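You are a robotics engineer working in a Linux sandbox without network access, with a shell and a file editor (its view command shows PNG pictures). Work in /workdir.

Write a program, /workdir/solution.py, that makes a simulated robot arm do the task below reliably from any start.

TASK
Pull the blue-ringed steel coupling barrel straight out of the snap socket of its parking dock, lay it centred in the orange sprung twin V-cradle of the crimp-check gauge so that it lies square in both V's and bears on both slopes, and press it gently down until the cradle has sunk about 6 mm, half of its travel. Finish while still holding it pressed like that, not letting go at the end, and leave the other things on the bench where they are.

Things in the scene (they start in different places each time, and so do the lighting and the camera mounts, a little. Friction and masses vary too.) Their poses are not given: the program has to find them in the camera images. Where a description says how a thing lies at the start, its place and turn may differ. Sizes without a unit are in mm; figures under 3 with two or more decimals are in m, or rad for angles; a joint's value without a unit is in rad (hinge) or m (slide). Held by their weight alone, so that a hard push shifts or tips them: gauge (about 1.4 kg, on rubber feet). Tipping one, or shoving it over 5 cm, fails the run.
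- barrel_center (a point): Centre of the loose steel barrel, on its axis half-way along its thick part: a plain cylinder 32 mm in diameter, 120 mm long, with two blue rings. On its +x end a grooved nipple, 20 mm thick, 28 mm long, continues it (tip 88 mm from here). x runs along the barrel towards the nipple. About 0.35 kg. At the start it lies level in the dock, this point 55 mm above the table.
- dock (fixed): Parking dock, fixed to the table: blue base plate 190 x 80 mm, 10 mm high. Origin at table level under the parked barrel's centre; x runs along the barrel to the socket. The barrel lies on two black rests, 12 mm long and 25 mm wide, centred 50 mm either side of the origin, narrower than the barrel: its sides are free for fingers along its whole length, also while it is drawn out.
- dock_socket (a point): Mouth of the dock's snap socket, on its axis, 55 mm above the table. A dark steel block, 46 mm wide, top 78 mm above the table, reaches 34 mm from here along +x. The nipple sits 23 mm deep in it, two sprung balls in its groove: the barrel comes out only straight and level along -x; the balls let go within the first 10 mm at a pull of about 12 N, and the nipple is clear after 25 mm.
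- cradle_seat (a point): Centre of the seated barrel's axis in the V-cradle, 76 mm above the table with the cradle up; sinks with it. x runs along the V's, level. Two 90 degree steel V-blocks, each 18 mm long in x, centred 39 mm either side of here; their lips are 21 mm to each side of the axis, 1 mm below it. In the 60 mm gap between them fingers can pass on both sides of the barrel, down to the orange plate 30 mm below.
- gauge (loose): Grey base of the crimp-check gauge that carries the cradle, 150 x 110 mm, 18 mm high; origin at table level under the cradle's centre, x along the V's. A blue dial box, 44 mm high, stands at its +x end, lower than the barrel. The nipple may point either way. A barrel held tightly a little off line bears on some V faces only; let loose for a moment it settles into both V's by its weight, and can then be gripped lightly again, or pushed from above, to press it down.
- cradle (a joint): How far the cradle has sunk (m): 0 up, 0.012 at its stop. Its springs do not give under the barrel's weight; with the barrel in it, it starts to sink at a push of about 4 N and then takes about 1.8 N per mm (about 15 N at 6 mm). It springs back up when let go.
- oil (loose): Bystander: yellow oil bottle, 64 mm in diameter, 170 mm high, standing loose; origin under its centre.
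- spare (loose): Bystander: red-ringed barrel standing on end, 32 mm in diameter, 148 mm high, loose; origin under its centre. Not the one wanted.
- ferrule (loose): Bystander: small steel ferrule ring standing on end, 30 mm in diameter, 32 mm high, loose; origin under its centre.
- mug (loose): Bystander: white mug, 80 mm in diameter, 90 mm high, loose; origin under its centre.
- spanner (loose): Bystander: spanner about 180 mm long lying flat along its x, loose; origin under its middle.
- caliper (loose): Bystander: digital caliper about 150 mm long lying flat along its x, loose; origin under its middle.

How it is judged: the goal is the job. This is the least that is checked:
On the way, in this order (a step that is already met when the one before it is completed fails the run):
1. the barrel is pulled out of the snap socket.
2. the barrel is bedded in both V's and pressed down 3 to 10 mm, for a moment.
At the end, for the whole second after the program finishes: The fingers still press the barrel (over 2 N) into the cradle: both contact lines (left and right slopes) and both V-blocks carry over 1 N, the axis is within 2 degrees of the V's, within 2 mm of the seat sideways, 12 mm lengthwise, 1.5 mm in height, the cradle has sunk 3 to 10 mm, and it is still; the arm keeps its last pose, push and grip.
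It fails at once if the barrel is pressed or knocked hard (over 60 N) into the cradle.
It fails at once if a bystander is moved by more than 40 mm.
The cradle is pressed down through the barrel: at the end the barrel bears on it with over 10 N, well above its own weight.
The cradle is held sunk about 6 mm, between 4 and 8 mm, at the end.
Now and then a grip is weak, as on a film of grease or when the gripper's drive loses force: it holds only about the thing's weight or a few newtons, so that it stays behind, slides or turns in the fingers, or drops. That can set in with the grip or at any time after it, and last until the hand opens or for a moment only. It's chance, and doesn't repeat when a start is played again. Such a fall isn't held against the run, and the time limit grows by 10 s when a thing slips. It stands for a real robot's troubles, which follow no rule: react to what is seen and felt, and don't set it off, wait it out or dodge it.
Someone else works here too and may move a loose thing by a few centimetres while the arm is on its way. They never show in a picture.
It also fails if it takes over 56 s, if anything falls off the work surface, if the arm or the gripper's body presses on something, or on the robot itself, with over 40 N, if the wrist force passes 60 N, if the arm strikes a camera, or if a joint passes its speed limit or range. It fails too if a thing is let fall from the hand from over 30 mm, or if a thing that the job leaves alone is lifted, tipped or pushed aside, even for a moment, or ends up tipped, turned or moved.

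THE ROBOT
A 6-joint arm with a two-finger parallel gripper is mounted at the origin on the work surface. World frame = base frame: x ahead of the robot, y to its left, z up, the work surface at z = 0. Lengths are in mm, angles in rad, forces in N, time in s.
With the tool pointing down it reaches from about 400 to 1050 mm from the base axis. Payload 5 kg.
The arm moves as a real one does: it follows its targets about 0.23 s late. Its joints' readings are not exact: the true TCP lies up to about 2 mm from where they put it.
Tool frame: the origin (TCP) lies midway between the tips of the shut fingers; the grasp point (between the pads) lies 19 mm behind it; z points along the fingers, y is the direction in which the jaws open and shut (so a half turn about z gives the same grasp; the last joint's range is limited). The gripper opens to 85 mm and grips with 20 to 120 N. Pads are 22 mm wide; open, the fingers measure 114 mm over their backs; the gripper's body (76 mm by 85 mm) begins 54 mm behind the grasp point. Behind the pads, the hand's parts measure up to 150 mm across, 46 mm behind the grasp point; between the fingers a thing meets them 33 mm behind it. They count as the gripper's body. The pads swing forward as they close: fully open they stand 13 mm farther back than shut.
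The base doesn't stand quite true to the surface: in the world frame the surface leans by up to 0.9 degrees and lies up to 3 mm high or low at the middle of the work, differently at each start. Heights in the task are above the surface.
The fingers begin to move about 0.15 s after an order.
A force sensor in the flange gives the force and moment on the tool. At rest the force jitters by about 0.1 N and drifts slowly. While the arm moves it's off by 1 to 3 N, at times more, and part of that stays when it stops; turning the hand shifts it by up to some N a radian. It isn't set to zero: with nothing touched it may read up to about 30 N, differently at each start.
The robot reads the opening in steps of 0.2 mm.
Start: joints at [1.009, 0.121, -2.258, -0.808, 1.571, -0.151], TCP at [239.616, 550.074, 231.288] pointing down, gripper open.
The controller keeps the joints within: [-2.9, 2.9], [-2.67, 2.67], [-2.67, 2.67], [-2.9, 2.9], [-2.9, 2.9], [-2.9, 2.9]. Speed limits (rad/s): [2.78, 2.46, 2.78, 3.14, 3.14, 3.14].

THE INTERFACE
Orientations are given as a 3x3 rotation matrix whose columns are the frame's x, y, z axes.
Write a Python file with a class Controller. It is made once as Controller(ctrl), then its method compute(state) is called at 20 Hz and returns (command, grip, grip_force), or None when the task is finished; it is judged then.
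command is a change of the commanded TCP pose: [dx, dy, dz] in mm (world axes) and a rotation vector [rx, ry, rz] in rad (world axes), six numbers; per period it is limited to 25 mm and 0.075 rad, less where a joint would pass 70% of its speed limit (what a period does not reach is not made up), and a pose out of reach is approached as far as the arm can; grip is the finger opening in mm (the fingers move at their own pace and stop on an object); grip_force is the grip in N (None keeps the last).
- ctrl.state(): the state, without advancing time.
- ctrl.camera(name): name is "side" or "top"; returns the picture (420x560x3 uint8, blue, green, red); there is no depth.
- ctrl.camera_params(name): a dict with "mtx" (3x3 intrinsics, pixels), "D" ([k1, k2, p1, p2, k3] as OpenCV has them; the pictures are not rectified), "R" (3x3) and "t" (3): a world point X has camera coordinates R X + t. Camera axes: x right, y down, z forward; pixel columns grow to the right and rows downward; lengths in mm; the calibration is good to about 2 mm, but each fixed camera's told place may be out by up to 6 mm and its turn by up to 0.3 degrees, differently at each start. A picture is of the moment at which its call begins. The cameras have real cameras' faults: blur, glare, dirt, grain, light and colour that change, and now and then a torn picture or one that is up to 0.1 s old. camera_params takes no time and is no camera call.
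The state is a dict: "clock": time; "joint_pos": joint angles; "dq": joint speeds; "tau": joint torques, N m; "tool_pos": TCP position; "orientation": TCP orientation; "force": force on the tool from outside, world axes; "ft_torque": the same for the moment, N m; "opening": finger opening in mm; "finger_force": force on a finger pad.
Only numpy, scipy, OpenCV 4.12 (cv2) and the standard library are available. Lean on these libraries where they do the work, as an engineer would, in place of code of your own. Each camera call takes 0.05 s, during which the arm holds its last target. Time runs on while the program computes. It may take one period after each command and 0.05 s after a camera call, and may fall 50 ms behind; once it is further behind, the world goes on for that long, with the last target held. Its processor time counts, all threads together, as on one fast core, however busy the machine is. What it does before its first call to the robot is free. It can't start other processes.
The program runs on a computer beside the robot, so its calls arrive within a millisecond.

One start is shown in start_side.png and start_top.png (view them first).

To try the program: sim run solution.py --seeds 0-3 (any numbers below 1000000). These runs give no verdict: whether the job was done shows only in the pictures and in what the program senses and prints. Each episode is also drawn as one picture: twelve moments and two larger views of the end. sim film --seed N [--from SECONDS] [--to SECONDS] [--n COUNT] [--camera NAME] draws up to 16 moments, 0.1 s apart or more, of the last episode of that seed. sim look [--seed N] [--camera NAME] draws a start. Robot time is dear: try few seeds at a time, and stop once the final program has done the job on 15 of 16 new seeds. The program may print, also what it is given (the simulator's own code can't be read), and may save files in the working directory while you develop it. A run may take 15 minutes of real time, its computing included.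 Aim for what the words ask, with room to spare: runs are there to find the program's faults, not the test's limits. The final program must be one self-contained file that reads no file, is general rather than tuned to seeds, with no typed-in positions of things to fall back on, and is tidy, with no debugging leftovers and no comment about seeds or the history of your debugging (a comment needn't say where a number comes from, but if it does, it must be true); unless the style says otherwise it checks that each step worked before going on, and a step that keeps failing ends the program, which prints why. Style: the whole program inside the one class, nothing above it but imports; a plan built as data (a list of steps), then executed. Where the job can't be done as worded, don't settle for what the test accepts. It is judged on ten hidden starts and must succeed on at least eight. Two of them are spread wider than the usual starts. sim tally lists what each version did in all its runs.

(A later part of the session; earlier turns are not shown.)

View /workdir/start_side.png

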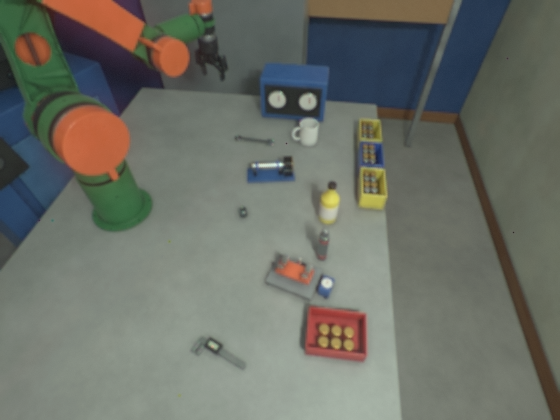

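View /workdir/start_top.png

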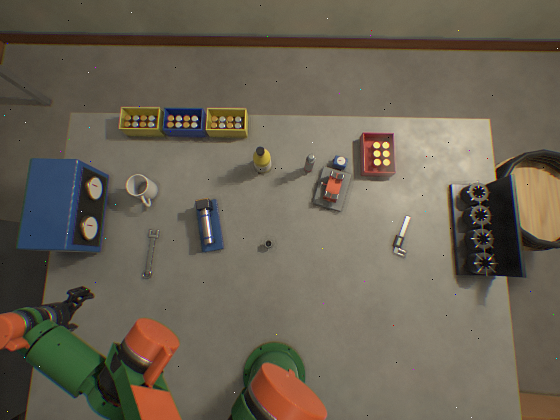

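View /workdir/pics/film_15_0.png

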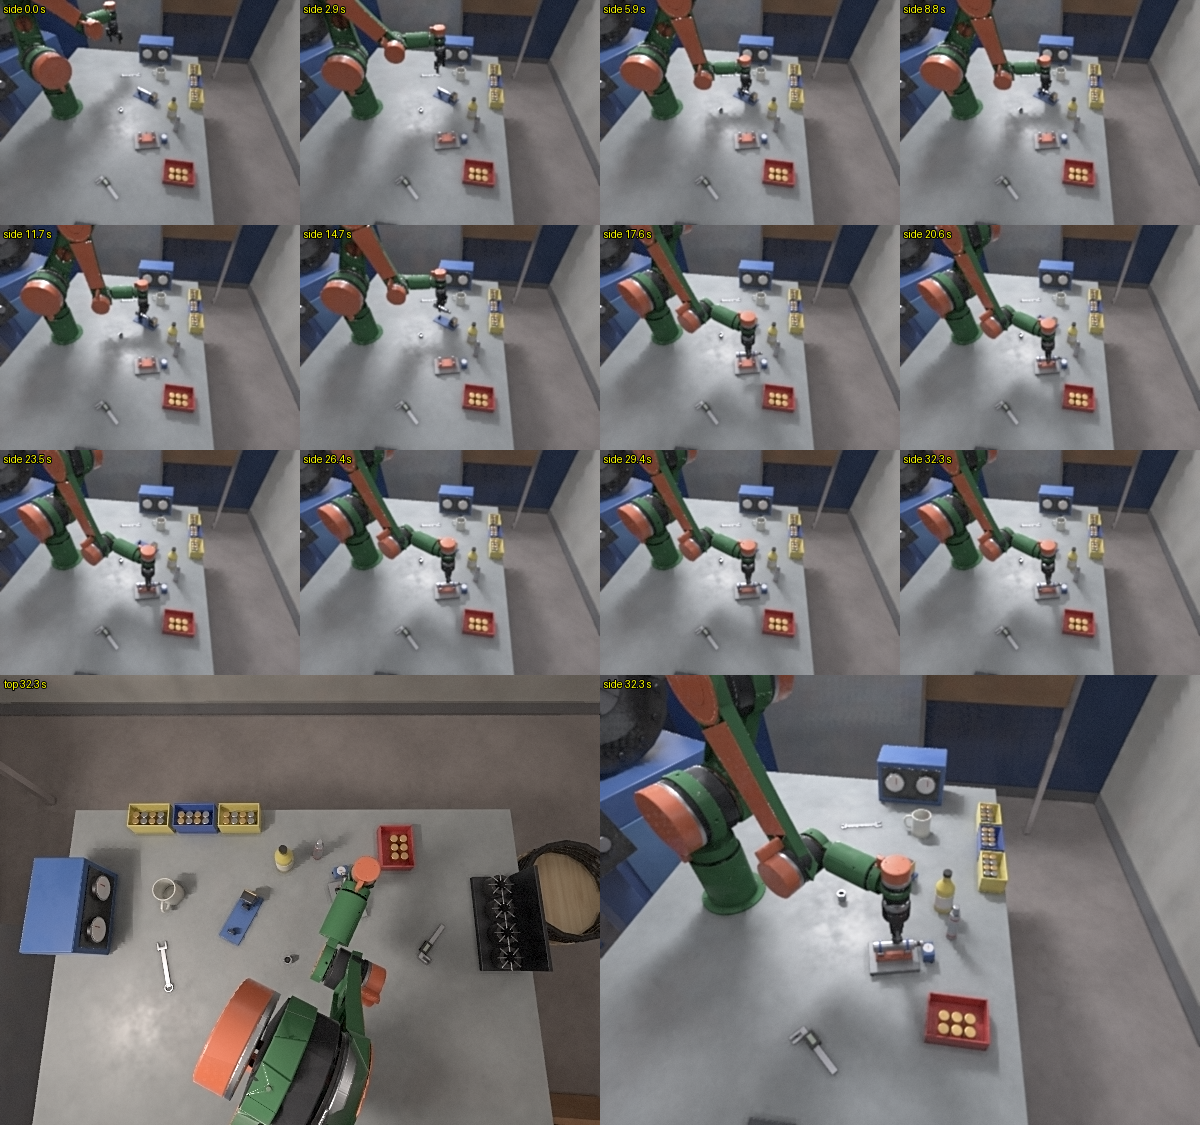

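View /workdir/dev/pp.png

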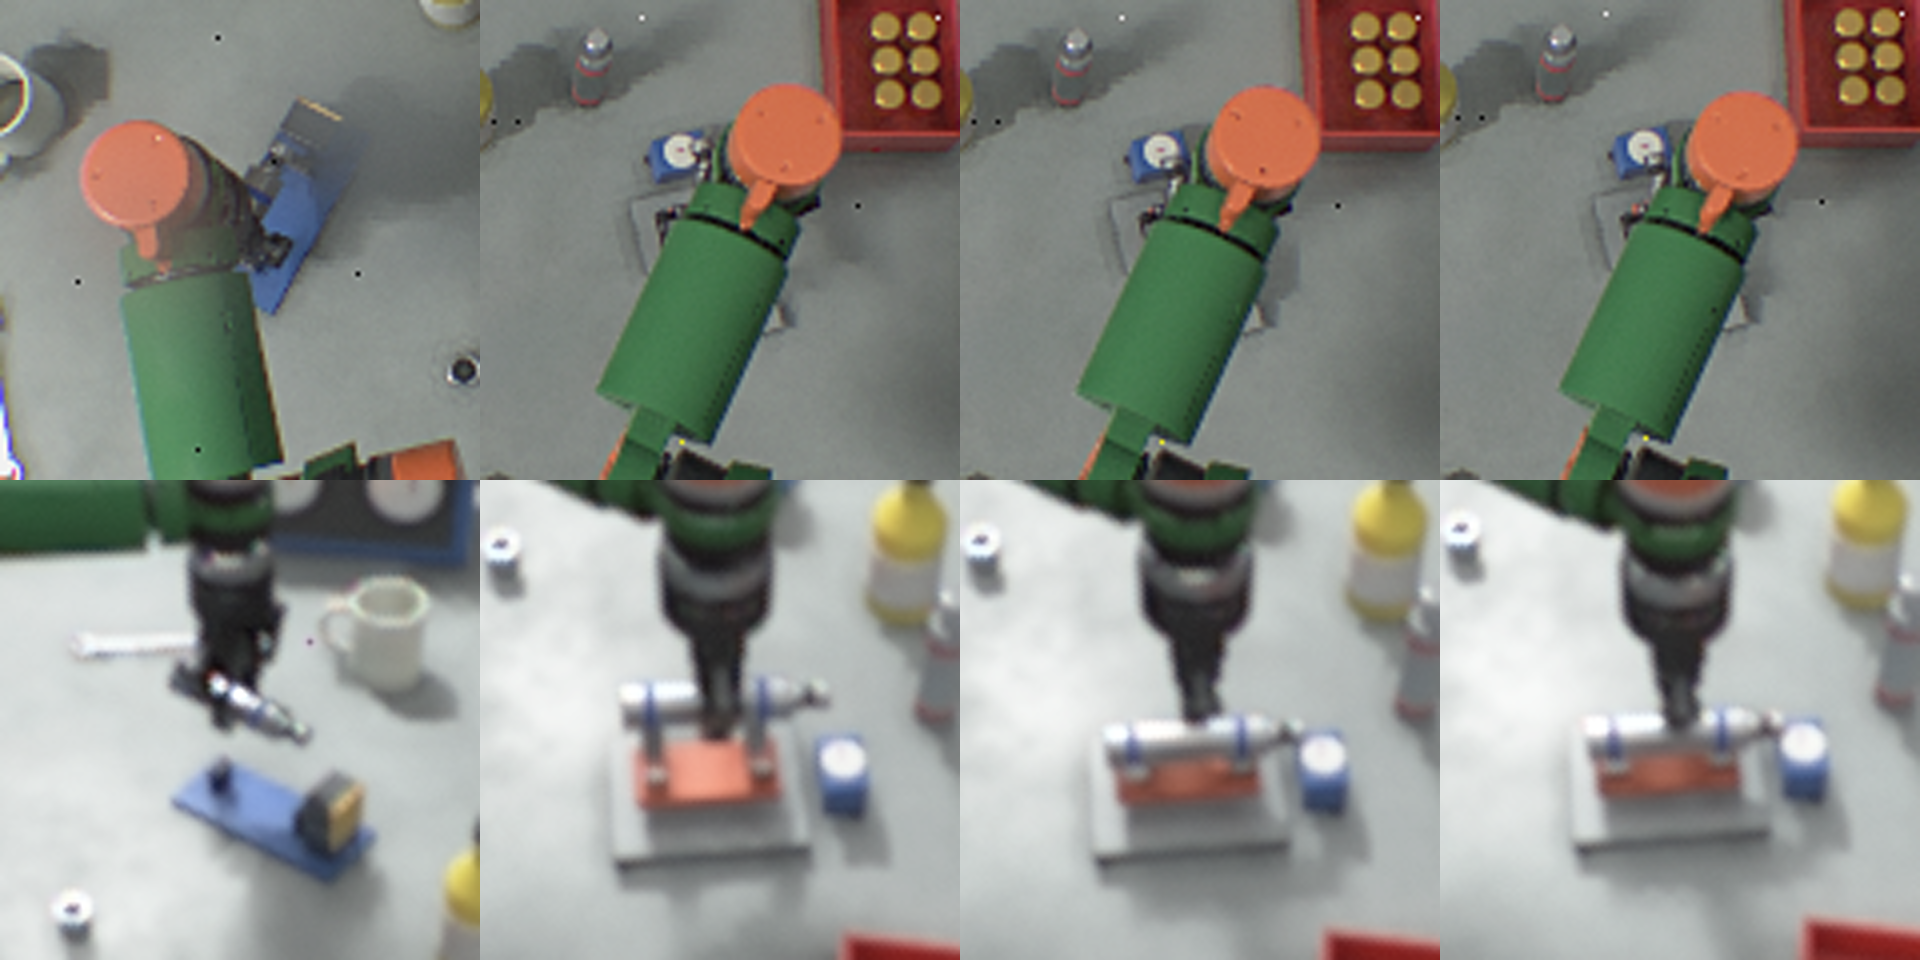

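```bash
cd /workdir; cat > dev/main.txt <<'E'
from collections import Counter
from itertools import product

import cv2
import numpy as np
from scipy.spatial.transform import Rotation


class Controller:
    """Pulls the barrel out of its dock, beds it in the gauge's V-cradle and holds it pressed 6 mm down.

    Things are located by fitting rendered models to the pictures; touch gives the last millimetres.
    Each step of the plan is a generator that yields once per control period. Units: mm, rad, N, s.
    """

    PERIOD = 0.05
    TRIES = 4                   # failures of one step that end the program

    RADIUS = 16.0               # of the barrel
    RING = 40.0                 # barrel centre to each blue ring
    BALANCE = 6.0               # barrel centre to its centre of mass, towards the nipple
    DOCK_HEIGHT = 55.0          # of the parked barrel's axis
    SEAT_HEIGHT = 76.0          # of the seated barrel's axis
    SINK = 6.0                  # how far the cradle is to be pressed
    PRELOAD = 4.0               # push at which the cradle starts to sink
    SPRING = 1.8                # further push per mm

    GRIP_DEPTH = 18.0           # fingertips below the axis of the held barrel
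    GAP_PLAY = 12.0             # how far off the middle the fingers may go between the V-blocks
    LIGHT, FIRM = 20.0, 60.0    # grip forces
    TRAVEL_HEIGHT = 195.0       # TCP height that clears the tallest bystander
    HOVER_HEIGHT = 145.0        # TCP height at which the held barrel does not hide the gauge
    UP = np.array([0.0, 0.0, 1.0])

    AREA = ((260, 900), (-600, 600))    # x and y range that is searched
    CELL = 4.0                          # grid size of the search
    SUBPIXELS = 4                       # oversampling of the rendered models
    BLUR = {"top": 0.6, "side": 1.6}    # of each camera, pixels
    GOOD_MATCH = 0.6                    # colour correlation that counts as seeing the dock or the gauge
    GOOD_RINGS = 0.012                  # ring contrast that counts as seeing the barrel
    # Boxes round the hand: half sizes in tool x and y, and their extent behind the TCP.
    HAND = ((13, 32, 0, 40), (21, 68, 40, 90), (40, 45, 72, 260))
    # BGR to one brightness and two colour channels; brightness counts less because of shadows.
    OPPONENT = np.float32([[0.13, 0.14, 0.13], [0.7, 0, -0.7], [-0.4, 0.8, -0.4]])

    class Failed(Exception):
        """A step did not work. Arguments: the reason, and the name of the plan to go on with."""

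    def __init__(self, ctrl):
        cv2.setNumThreads(1)
        self.barrel_shape = self._barrel_shape()
        self.dock_shape = self._dock_shape(with_barrel=True)
        self.empty_dock_shape = self._dock_shape(with_barrel=False)
        self.gauge_shape = self._gauge_shape()

        fetch = [self._reach, self._grip, self._pull, self._lift]
        place = [self._carry, self._aim, self._lay, self._settle, self._press]
        self.plans = {
            "start": [self._survey] + fetch + place,
            "regrip": [self._let_go] + fetch + place,
            "search": [self._let_go, self._stand_back, self._find_gauge, self._find_barrel] + fetch + place,
            "place again": [self._stand_back, self._find_gauge] + place,
            "press again": [self._press],
        }

        self.ctrl = ctrl
        self.cameras = {name: dict(ctrl.camera_params(name), blur=blur) for name, blur in self.BLUR.items()}
        self.state = ctrl.state()
        self.home = np.array(self.state["tool_pos"], float)

        # What the robot is told.
        self.position = self.home.copy()
        self.orientation = np.array(self.state["orientation"], float)
        self.opening = 85.0
        self.grip_force = self.LIGHT

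        # What is known of the scene.
        self.dock = self.gauge = self.barrel = None     # poses
        self.gauge_from_side = None                     # the gauge's pose and match in the side view alone
        self.first_view = None                          # top view of the untouched bench
        self.lies_in = "dock"                           # "dock", "cradle" or "open": where the barrel is taken from
        self.latched = True                             # the socket's balls are in the groove
        self.holding = False
        self.hold_offset = self.BALANCE                 # barrel centre to the fingers, along the hand's x
        self.hold_pitch = self.hold_sag = 0.0           # how the barrel has turned and sunk in the fingers
        self.above_barrel = None                        # TCP position from which the press starts
        self.force_zero = np.array(self.state["force"], float)
        self.runner = self._run()

    def compute(self, state):
        self.state = state
        position, orientation = self.position.copy(), self.orientation.copy()
        try:
            next(self.runner)
        except StopIteration:
            return None
        turn = Rotation.from_matrix(self.orientation @ orientation.T).as_rotvec()
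        return np.r_[self.position - position, turn], self.opening, self.grip_force

    def _run(self):
        """Execute the plan; a step that fails names the plan that replaces what is left of it."""
        steps, failures = list(self.plans["start"]), Counter()
        while steps:
            step = steps.pop(0)
            name = step.__name__.strip("_")
            try:
                for _ in step():
                    yield
                    if self.holding and self.state["opening"] < 1.6 * self.RADIUS:
                        raise self.Failed("the barrel has slipped out of the fingers", "search")
            except self.Failed as failure:
                reason, remedy = failure.args
                failures[name] += 1
                if failures[name] >= self.TRIES:
                    print(f"Giving up: step '{name}' failed {self.TRIES} times, last because {reason}.")
                    return
                print(f"{self.state['clock']:.1f} s, step '{name}': {reason}; next: {remedy}.")
                steps = list(self.plans[remedy])

    # ------------------------------------------------------------------ steps

    def _survey(self):
        """Find the dock and the gauge, and shift the two cameras so that they agree on them."""
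        yield
        views = [self._look(name) for name in self.cameras]
        docks, dock_match = self._locate(self.dock_shape, 10, views)
        gauges, gauge_match = self._locate(self.gauge_shape, 45, views)
        if min(max(dock_match), max(gauge_match)) < self.GOOD_MATCH:
            raise self.Failed("the dock or the gauge cannot be seen", "start")
        gap = (docks[1] - docks[0] + gauges[1] - gauges[0]) / 2 * (1, 1, 0, 0, 0)
        shift = gap * (0.5, 0.25, 0, 0, 0)      # the slanting side view is the less sure one in y
        self._shift_camera("top", shift[:3])
        self._shift_camera("side", (shift - gap)[:3])
        self.dock, self.gauge = docks[0] + shift, gauges[0] + shift
        self.gauge_from_side = gauges[1] + shift - gap, gauge_match[1]
        self.barrel = self._moved(self.dock, 0, self.DOCK_HEIGHT)
        self.first_view = views[0]

    def _reach(self):
        """Lower the open fingers on both sides of the barrel, at its centre of mass."""
        yaw = self._hand_yaw(self.barrel)
        grasp = self._moved(self.barrel, self.BALANCE)[:3]
        self.hold_offset = self.BALANCE * np.cos(yaw - self.barrel[3])
        self.opening = {"dock": 64.0, "cradle": 46.0, "open": 58.0}[self.lies_in]
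        yield from self._travel(grasp + 28 * self.UP, yaw)
        yield from self._tare()
        if self.lies_in == "open":
            yield from self._move(grasp - 8 * self.UP, speed=30, limit=8)
            if (yield from self._feel_down(grasp[2] - self.GRIP_DEPTH - 7, speed=6)):
                self.position[2] = self.state["tool_pos"][2]
            yield from self._move(self.position + 6 * self.UP)      # room for the pads to swing forward
        else:
            yield from self._move(grasp - self.GRIP_DEPTH * self.UP, speed=60, limit=10)
        yield from self._wait(0.4)

    def _grip(self):
        """Close until one finger touches, centre the hand on the barrel, then grip it firmly."""
        yield from self._tare()
        start = self.position.copy()
        while abs(self._force()[1]) < 2 and self.opening > self.RADIUS:
            self.opening -= 1.2
            yield
            if self.state["opening"] < 2 * self.RADIUS + 0.5:
                break
        self.opening = self.state["opening"]
        offset = np.sign(self._force()[1]) * max(self.opening / 2 - self.RADIUS + 0.3, 0)
        yield from self._move(self.position + offset * self._level_axes()[:, 1])
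        yield from self._wait(0.1)
        self.opening = 0.0
        for self.grip_force in (self.LIGHT, self.FIRM):
            for _ in range(9):
                self._comply((0, 0.006, 0.004))
                yield
        if abs(self.state["opening"] - 2 * self.RADIUS) > 4:
            raise self.Failed(f"the fingers closed to {self.state['opening']:.0f} mm, not on the barrel", "search")
        self.holding = True
        if self.latched:        # the latched barrel cannot give way, so the centring measures the cameras' error
            error = (self.position - start) * (1, 1, 0)
            for name in self.cameras:
                self._shift_camera(name, error)
            for pose in (self.dock, self.barrel, self.gauge, self.gauge_from_side[0]):
                pose[:3] += error

    def _pull(self):
        """Draw the barrel along the dock's axis until the balls have let go and the nipple is clear."""
        if self.lies_in != "dock":
            return
        out = -self._axes(self.dock[3])[:, 0]
        start = self.position - out * (out @ (self.barrel - self.dock)[:3])
        peak = slipped = 0.0
        while (self.position - start) @ out < 31 + slipped:
            self.position += out * self.PERIOD * (12 if self.latched else 25)
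            self._comply((0, 0.006, 0.004))
            yield
            drawn = (self.state["tool_pos"] - start) @ out
            pull = (self.force_zero - self.state["force"]) @ out
            if pull > 35:
                self.position = np.array(self.state["tool_pos"])
                raise self.Failed("the barrel jams in the socket", "regrip" if self.latched else "search")
            if self.latched and pull > peak:
                peak, slipped = pull, max(drawn - 4, 0)
            elif peak > 8 and pull < 0.6 * peak:
                self.latched = False
            if self.latched and drawn > 14:
                raise self.Failed("the fingers slid along the barrel without a snap", "regrip" if peak < 8 else "search")
        yield from self._wait(0.2)

    def _lift(self):
        """Raise the barrel, slowly at first in case it is still caught."""
        start = self.position.copy()
        while self.state["tool_pos"][2] < start[2] + 5 and self.position[2] < start[2] + 15:
            self.position[2] += 12 * self.PERIOD
            yield
            if self._force()[2] < -12:
                self.position = start
                yield from self._wait(0.5)
                raise self.Failed("the barrel is caught", "search")

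    def _carry(self):
        """Bring the barrel over the gauge, broadside to the side camera."""
        sight = self.gauge[:3] - self._eye(self.cameras["side"])
        yaw = self._hand_yaw(np.r_[self.gauge[:3], np.arctan2(-sight[0], sight[1])])
        yield from self._travel(self.gauge[:3] + self.HOVER_HEIGHT * self.UP, yaw)

    def _aim(self):
        """See whether the gauge has been moved, and whether the barrel has slid or turned in the fingers."""
        view = self._look("side")
        self._check_hold(view)
        before, match_before = self.gauge_from_side
        pose, (match,) = self._fit(self.gauge_shape, before, [view])
        if match < 0.9 * match_before or np.linalg.norm((pose - before)[:2]) > 4:
            pose, (match,) = self._fit(self.gauge_shape, self._search(self.gauge_shape, view, 45), [view])
        if match < max(0.8 * match_before, self.GOOD_MATCH):
            if match_before >= self.GOOD_MATCH:
                raise self.Failed("the gauge cannot be made out from the side", "place again")
        elif not self._agree(pose, before, 4, 0.05):
            self.gauge = np.r_[self.gauge[:3] + (pose - before)[:3], pose[3:]]
            self.gauge_from_side = pose, match
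            print(f"The gauge has been moved by {np.linalg.norm((pose - before)[:2]):.0f} mm.")
        yield

    def _lay(self):
        """Lower the barrel and let the slopes guide it until the V's carry its weight."""
        yaw = self._hand_yaw(self.gauge, near=self._yaw())
        tilt = -np.clip(self.hold_pitch, -0.45, 0.45)
        offset = np.clip(self.hold_offset, -self.GAP_PLAY, self.GAP_PLAY)
        seated = (self.gauge[:3] + self._axes(yaw) @ (offset, 0, self.SEAT_HEIGHT)
                  - self.GRIP_DEPTH * self._axes(yaw, tilt)[:, 2])
        clearance = 22 + self.hold_sag + 50 * abs(np.sin(self.hold_pitch + tilt))
        yield from self._move(seated + clearance * self.UP, yaw, tilt, speed=100)
        yield from self._wait(0.4)
        yield from self._tare()
        touched = yield from self._feel_down(seated[2] - 13, speed=14)
        self.grip_force = self.LIGHT        # lets a tilted barrel turn level
        steady = 0
        for _ in range(round(7 / self.PERIOD) if touched else 0):
            _, sideways, carried = self._force()
            low = self.state["tool_pos"][2] < seated[2] + 12 + self.hold_sag
            steady = steady + 1 if low and carried > 4.5 and abs(sideways) < 0.25 * carried else 0
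            if steady == 3 or carried > 30 or self.position[2] < seated[2] - 16:
                break
            self._comply((0.005, 0.04, 0))
            self.position[2] += np.clip(0.06 * (carried - (7 if low else 15)), -0.5, 0.5)
            yield
        if steady < 3:
            raise self.Failed("the barrel did not come to rest in the V's", "place again")
        here = self.state["tool_pos"]
        across = self._level_axes()[:, 1]
        self.above_barrel = self.gauge[:3] + across * (across @ (here - seated)) + self.UP * (
            self.SEAT_HEIGHT + self.RADIUS + 13 + np.clip(here[2] - seated[2], -2, 8))

    def _settle(self):
        """Let the barrel settle into both V's, shut the fingers above it, and see that it lies centred."""
        yield from self._let_go()
        yield from self._move(np.r_[self.position[:2], self.above_barrel[2] + 2], speed=80)
        self.opening = 0.0
        yield from self._move(self.above_barrel, self._yaw())
        yield from self._wait(0.3)
        view = self._look("side")
        seat = self._moved(self.gauge_from_side[0], 0, self.SEAT_HEIGHT)
        shifts = np.array(list(product(np.arange(-36.0, 37), (0,), (-4, 0, 4))))
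        contrast = self._ring_contrast(view, seat[:3] + shifts @ self._axes(seat[3]).T, seat[3], 0)
        offset = shifts[contrast.argmax(), 0]
        if contrast.max() > self.GOOD_RINGS and abs(offset) > 6:
            self.barrel = self._moved(np.r_[self.above_barrel[:2], self.SEAT_HEIGHT, self.gauge[3:]], offset)
            raise self.Failed(f"the barrel lies {abs(offset):.0f} mm off centre", "regrip")

    def _press(self):
        """Push on top of the barrel until the cradle has sunk, and check the depth against the spring's force."""
        yield from self._tare()
        trace = []
        while self._force()[2] < self.PRELOAD + 3:
            if self.position[2] < self.SEAT_HEIGHT + self.RADIUS - 17:
                raise self.Failed("there is no barrel under the fingers", "search")
            trace.append((self.state["tool_pos"][2], self._force()[2]))
            self.position[2] -= 8 * self.PERIOD
            yield
        heights, pushes = np.array(trace).T
        drift = np.median(pushes)
        top = heights[pushes < drift + self.PRELOAD / 2][-1] - 0.3      # contact begins between two samples
        for _ in range(round(1.6 / self.PERIOD)):
            self._comply((0.008, 0.008, 0))
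            self.position[2] += np.clip(0.07 * (top - self.SINK - self.state["tool_pos"][2]), -0.2, 0.2)
            yield
            if self._force()[2] > 30:
                self.position[2] = top
                raise self.Failed("the cradle does not give", "search")
        push = (yield from self._mean_force(0.5))[2] - self.force_zero[2] - drift
        depth = top - self.state["tool_pos"][2]
        if abs(top - self.SEAT_HEIGHT - self.RADIUS) > 11:
            raise self.Failed("the barrel does not lie at the height of the seat", "search")
        if abs(depth - self.SINK) > 1 or abs(push - self.PRELOAD - self.SPRING * depth) > 4.5:
            yield from self._move(self.above_barrel, speed=20)
            yield from self._wait(0.4)
            raise self.Failed(f"the push is {push:.1f} N at a depth of {depth:.1f} mm", "press again")
        print(f"Done: the cradle is held {depth:.1f} mm down with {push:.1f} N.")

    def _let_go(self):
        """Open the fingers; the barrel is supported, or already gone, whenever this is called."""
        self.holding = False
        self.opening, self.grip_force = max(44.0, self.state["opening"] + 4), self.LIGHT
        yield from self._wait(0.45)

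    def _stand_back(self):
        """Clear both cameras' view of the bench."""
        yield from self._travel(self.home, np.arctan2(self.home[1], self.home[0]) / 2)

    def _find_gauge(self):
        poses, match = self._locate(self.gauge_shape, 45, [self._look(name) for name in self.cameras])
        if max(match) > self.GOOD_MATCH and (self.holding or not self._agree(poses[0], self.gauge, 8, 0.1)):
            self.gauge, self.gauge_from_side = poses[0], (poses[1], match[1])
        elif self.holding:
            raise self.Failed("the gauge cannot be seen", "place again")
        yield

    def _find_barrel(self):
        yield
        raise self.Failed("the barrel cannot be seen", "search")

    def _check_hold(self, view):
        """Measure how the barrel sits in the fingers; small differences are the camera's error and are ignored."""
        axes, yaw = self._level_axes(), self._yaw()
        grasp = self.state["tool_pos"] + self.GRIP_DEPTH * self.UP
        offset, sag, pitch = np.mgrid[-40:41:2, -9:25:3, -1.2:1.21:0.1].reshape(3, -1)
        centres = grasp + np.c_[-offset * np.cos(pitch), 0 * sag, offset * np.sin(pitch) - sag] @ axes.T
        contrast = self._ring_contrast(view, centres, yaw, pitch)
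        best = np.argmax(contrast * (1 - 0.3 * np.abs(pitch)))
        self.hold_pitch = self.hold_sag = 0.0
        if contrast[best] < self.GOOD_RINGS:
            return
        pose, _ = self._fit(self.barrel_shape, np.r_[centres[best], yaw, pitch[best]], [view], free=(0, 2, 4))
        along, _, above = self._axes(*pose[3:]).T @ (grasp - pose[:3])
        if abs(along - self.hold_offset) > 4:
            self.hold_offset = along
        if abs(pose[4]) > 0.1:
            self.hold_pitch = pose[4]
        self.hold_sag = np.clip(above, 0, self.GRIP_DEPTH)

    # ------------------------------------------------------------------ motion and touch

    def _wait(self, seconds):
        for _ in range(round(seconds / self.PERIOD)):
            yield

    def _mean_force(self, seconds):
        readings = []
        for _ in self._wait(seconds):
            yield
            readings.append(self.state["force"])
        return np.mean(readings, 0)

    def _tare(self):
        self.force_zero = yield from self._mean_force(0.2)

    def _yaw(self):
        return np.arctan2(self.orientation[1, 0], self.orientation[0, 0])

    def _level_axes(self):
        """Along the held barrel, across it, and up."""
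        return self._axes(self._yaw())

    def _force(self):
        return self._level_axes().T @ (self.state["force"] - self.force_zero)

    def _comply(self, gains):
        """Give way to the force felt, by so many mm per N along each level axis."""
        self.position += self._level_axes() @ np.clip(np.multiply(gains, self._force()), -0.25, 0.25)

    @staticmethod
    def _hand_yaw(pose, near=None):
        """Of the two ways to line the hand up with a pose, the one nearer a yaw (by default the wrist's middle)."""
        near = np.arctan2(pose[1], pose[0]) if near is None else near
        return near + (pose[3] - near + np.pi / 2) % np.pi - np.pi / 2

    def _move(self, goal, yaw=None, tilt=0.0, speed=200.0, limit=np.inf):
        """Move smoothly on an arc about the base, turning the hand if a yaw is given; back off at a force limit."""
        start, end = (np.array([np.hypot(x, y), np.arctan2(y, x), z]) for x, y, z in (self.position, goal))
        first = self.orientation
        last = first if yaw is None else self._axes(yaw, tilt) @ np.diag([1, -1, -1])
        turn = Rotation.from_matrix(last @ first.T).as_rotvec()
        length = np.linalg.norm((end - start) * (1, max(start[0], end[0]), 1))
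        periods = int(max(length / speed, np.linalg.norm(turn) / 1.1) / self.PERIOD) + 1
        pace = np.convolve(np.ones(periods), np.hanning(10)[1:-1])
        for share in np.cumsum(pace) / pace.sum():
            radius, bearing, height = start + share * (end - start)
            self.position = np.array([radius * np.cos(bearing), radius * np.sin(bearing), height])
            self.orientation = Rotation.from_rotvec(share * turn).as_matrix() @ first
            yield
            if self._force()[2] > limit:
                self.position[2] += 24
                yield
                raise self.Failed("the fingers came down on something", "search")

    def _travel(self, goal, yaw):
        """Go to a place over the top of everything on the bench (or directly, if already there) and come to rest."""
        if np.linalg.norm((goal - self.position)[:2]) > 45:
            height = max(self.TRAVEL_HEIGHT, goal[2])
            if self.position[2] < self.TRAVEL_HEIGHT - 1:
                yield from self._move(np.r_[self.position[:2], self.TRAVEL_HEIGHT])
            yield from self._move(np.r_[goal[:2], height], yaw, speed=300 if self.holding else 440)
        elif self.position[2] < goal[2] - 10:
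            yield from self._move(np.r_[self.position[:2], goal[2]], speed=120)
        yield from self._move(goal, yaw, speed=160)
        yield from self._wait(0.4)
        if np.linalg.norm(self.state["tool_pos"] - goal) > 8:      # the controller has cut a command short
            yield from self._wait(0.5)
            self.position, self.orientation = np.array(self.state["tool_pos"]), np.array(self.state["orientation"])
            yield from self._move(goal, yaw, speed=80)
            yield from self._wait(0.5)
            if np.linalg.norm(self.state["tool_pos"] - goal) > 8:
                raise self.Failed("the place is out of reach", "place again" if self.holding else "search")

    def _feel_down(self, lowest, speed):
        """Descend until something is touched; return whether that happened above the lowest height."""
        while self._force()[2] < 3:
            if self.position[2] < lowest - 0.25 * speed:       # the arm is this far behind its target
                self.position[2] = lowest
                return False
            self.position[2] -= speed * self.PERIOD
            yield
        self.position[2] = self.state["tool_pos"][2] - 0.5
        return True

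E
python3 - <<'E'
v=open('/workdir/dev/vision.txt').read()
def rep(a,b):
    global v
    assert v.count(a)==1,a
    v=v.replace(a,b)
rep('''    @staticmethod
    def _project(''','''    def _moved(self, pose, along, up=0.0):
        return np.r_[pose[:3] + self._axes(*pose[3:]) @ (along, 0, up), pose[3:]]

    @staticmethod
    def _agree(a, b, distance, angle):
        return np.linalg.norm((a - b)[:2]) < distance and np.cos(a[3] - b[3]) > np.cos(angle)

    @staticmethod
    def _eye(cam):
        return -cam["R"].T @ cam["t"]

    def _shift_camera(self, name, shift):
        self.cameras[name]["t"] = self.cameras[name]["t"] - self.cameras[name]["R"] @ shift

    @staticmethod
    def _project(''')
rep('(-cam["R"].T @ cam["t"] - pose[:3])','(self._eye(cam) - pose[:3])')
rep('image=image, tint=','image=image, blueness=tint[..., 0].copy(), tint=')
rep('''height, count):
        """Rough level poses at which the blue and orange seen at the given height match''','''height):
        """The rough pose at which the blue and orange seen at the given height best match''')
a=v.index('        best, turn = np.max'); b=v.index('    def _surroundings')
v=v[:a]+'''        turn, row, column = np.unravel_index(np.argmax(scores), np.shape(scores))
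        x, y = np.array(self.AREA)[:, 0] + (np.array([column, row]) + 0.5) * self.CELL
        return np.array([x, y, 0, yaws[turn], 0])

    def _locate(self, shape, height, views):
        """The pose and match of a thing standing on the bench in each view; a view that fails borrows the other's pose."""
        results = []
        for view in views:
            rough, _ = self._fit(shape, self._search(shape, view, height), [view])
            poses, match = zip(*(self._fit(shape, rough, [each]) for each in views))
            results.append((poses, np.ravel(match)))
            if np.min(match) > self.GOOD_MATCH and self._agree(*poses, 30, 0.08):
                return results[-1]
        poses, match = max(results, key=lambda result: result[1].sum())
        return [poses[match.argmax()].copy() for _ in views], match * (match == match.max())

    def _ring_contrast(self, view, centres, yaw, pitch):
        """For many barrel poses at once: how much bluer than the steel beside it the fainter ring is seen."""
        axis = np.c_[np.cos(yaw) * np.cos(pitch), np.sin(yaw) * np.cos(pitch), 0 * yaw - np.sin(pitch)]
        sight = self._eye(view) - centres
        sight -= axis * (sight * axis).sum(1, keepdims=True)
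        facing = centres + 0.9 * self.RADIUS * sight / np.linalg.norm(sight, axis=1, keepdims=True)
        a, b = (self._project(view, facing + end * axis) for end in (-self.RING, self.RING))
        along = (b - a) / (2 * self.RING)
        across = along[:, ::-1] * (1, -1)

        def blueness(x):
            spots = ((a + b) / 2 + x * along + y * across for y in (-9, -3, 3, 9))
            return np.mean([map_coordinates(view["blueness"], spot.T[::-1], order=1) for spot in spots], 0)

        middle = np.mean([blueness(x) for x in (-14, 0, 14)], 0)
        rings = [blueness(x) - np.max([blueness(x - 13), blueness(x + 13), middle], 0) for x in (-self.RING, self.RING)]
        return np.min(rings, 0)

'''+v[b:]
rep('return 0, 0, 0.0, 0.0','return 0, 0, 0.0')
rep(', float(match), float(np.sqrt(square).mean())',', float(match)')
rep('normal, target, match, _ =','normal, target, match =')
rep('''[list(free)]
''','''[list(free)]
        nudges[:, :3] = nudges[:, :3] @ self._axes(pose[3]).T
''')
m=open('/workdir/dev/main.txt').read().replace('from scipy.spatial','from scipy.ndimage import map_coordinates\nfrom scipy.spatial')
m=m.replace('''        here = self.state["tool_pos"]
''','''        self.lies_in = "cradle"
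        here = self.state["tool_pos"]
''')
open('/workdir/solution.py','w').write(m+v)
E
cat > dev/wrap.txt <<'E'


import pickle, sys
Base = Controller
class Rec:
    def __init__(s, c, o): s.c, s.o = c, o
    def state(s): return s.c.state()
    def camera_params(s, n): return s.c.camera_params(n)
    def camera(s, n):
        im = s.c.camera(n); o = s.o
        o.pics.append(dict(n=n, im=im, tag=o.tag, st=o.state, cam=dict(o.cameras[n]), know=pickle.dumps({k: getattr(o, k) for k in ('dock','gauge','barrel','gauge_from_side','position','orientation','hold_offset','lies_in','latched')})))
        return im
class Controller(Base):
    def __init__(s, c):
        s.log, s.pics, s.tag, s.t0, s.mem = [], [], '', 0, {}
        super().__init__(Rec(c, s))
        def w(f):
            def g():
                s.tag, s.t0 = f.__name__[1:], s.state['clock']
                yield from f()
                s.note()
            g.__name__ = f.__name__
            return g
        s.plans = {k: [w(f) for f in v] for k, v in s.plans.items()}
    def note(s):
        r = lambda x: np.round(x, 1); t = s.tag; k = [1,1,1,57.3,57.3]; m = None
        if t == 'survey': m = (r(s.dock*k)[[0,1,3]], r(s.gauge*k)[[0,1,3]]); s.d0 = s.dock.copy()
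        if t == 'grip': m = ('err', r((s.dock-s.d0)[:2]), 'F', r(s._force()), 'ff', r(s.state['finger_force']))
        if t == 'aim': m = ('off/pitch/sag', r([s.hold_offset, s.hold_pitch*57.3, s.hold_sag]))
        if t in ('lay', 'press'): m = ('rel', r(s._level_axes().T@(s.state['tool_pos']-s.gauge[:3])), 'F', r(s._force()))
        if t == 'find_barrel': m = (s.lies_in, s.latched, r(s.barrel*k))
        if m: print('  %.1f' % s.state['clock'], t, *m)
    def inject(s, out):
        return out
    def compute(s, st):
        out = super().compute(st)
        s.log.append(dict(st, p=s.position.copy(), tag=s.tag, w=s.opening, F=s._force(), A=s._level_axes()))
        if out is None or (st['clock'] > 54 and len(s.log) % 60 == 0):
            pickle.dump((s.log, s.pics), open('/workdir/data/last.pkl', 'wb'))
        return out and s.inject(out)
E
cat > dev/go.sh <<'E'
#!/bin/bash
# go.sh "seeds" [injection file]
cd /workdir; cat solution.py dev/wrap.txt $2 > dev/logged.py
for s in $1; do sim run dev/logged.py --seeds $s | grep -v -e '^1 run' -e printed: | sed 's/(forces smoothed.*limit)//'; [ -f data/last.pkl ] && mv data/last.pkl data/run_$s.pkl; done
E
chmod +x dev/go.sh; dev/go.sh "1 2 3 4"
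```

```text
seed 1: ran (29.51 s, 1.26 s of it while the program computed)
  peaks : {'wrist_N': 15.6, 'joint_speed': 0.24}
      0.1 survey [ 621.9 -179.4   25.8] [636.7 252.1 354.5]
      9.9 grip err [ 2.1 -4.4] F [-1.9  1.6  9.1] ff 58.5
      16.9 aim off/pitch/sag [6.  0.  0.9]
      21.5 lay rel [ 6.4  1.5 57.6] F [ 1.  -1.6  9.6]
    Done: the cradle is held 5.3 mm down with 12.8 N.
      28.2 press rel [ 1.   2.2 86.8] F [-4.6 -1.4 13.2]
seed 1 drawn, picture: /workdir/pics/film_16_1.png
seed 2: ran (31.57 s, 1.32 s of it while the program computed)
  peaks : {'wrist_N': 15.74, 'joint_speed': 0.25}; upsets: ['gauge was moved 19 mm at 15.4 s']
      0.1 survey [524.6 274.4 336.7] [ 648.7 -177.4  334.8]
      9.2 grip err [-0.6 -1.5] F [ 0.8 -0.7 -1. ] ff 59.2
    The gauge has been moved by 19 mm.
      16.7 aim off/pitch/sag [6. 0. 0.]
      23.5 lay rel [ 5.9 -0.4 53. ] F [ 1.4 -1.5 10.3]
    Done: the cradle is held 5.3 mm down with 13.6 N.
      30.3 press rel [ 1.   0.  85.1] F [-5.9 -0.4 13.6]
seed 2 drawn, picture: /workdir/pics/film_17_2.png
seed 3: ran (30.97 s, 0.92 s of it while the program computed)
  peaks : {'wrist_N': 15.55, 'joint_speed': 0.4}; upsets: ['gauge was moved 25 mm at 2.2 s']
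      0.1 survey [ 452.7 -133.1    4.8] [562.6 244.8 340.5]
      9.5 grip err [-0.4  5.2] F [-1.1  1.9 10.7] ff 58.6
    17.7 s, step 'carry': the place is out of reach; next: place again.
    22.6 s, step 'stand_back': the place is out of reach; next: place again.
    25.0 s, step 'stand_back': the place is out of reach; next: place again.
    27.3 s, step 'stand_back': the place is out of reach; next: place again.
    Giving up: step 'stand_back' failed 4 times, last because the place is out of reach.
seed 3 drawn, picture: /workdir/pics/film_18_3.png
seed 4: ran (27.67 s, 0.97 s of it while the program computed)
  peaks : {'wrist_N': 16.48, 'joint_speed': 0.32}
      0.1 survey [525.1 247.3 335.6] [ 487.  -221.7  341. ]
      9.3 grip err [0.6 1.4] F [1.7 2.5 2. ] ff 30.7
      16.3 aim off/pitch/sag [6. 0. 0.]
      20.0 lay rel [ 6.8  0.8 60.5] F [-2.3  0.1  7.3]
    Done: the cradle is held 5.5 mm down with 13.9 N.
      26.4 press rel [ 0.6  1.  91.5] F [-4.4  1.4 13.9]
seed 4 drawn, picture: /workdir/pics/film_19_4.png
```

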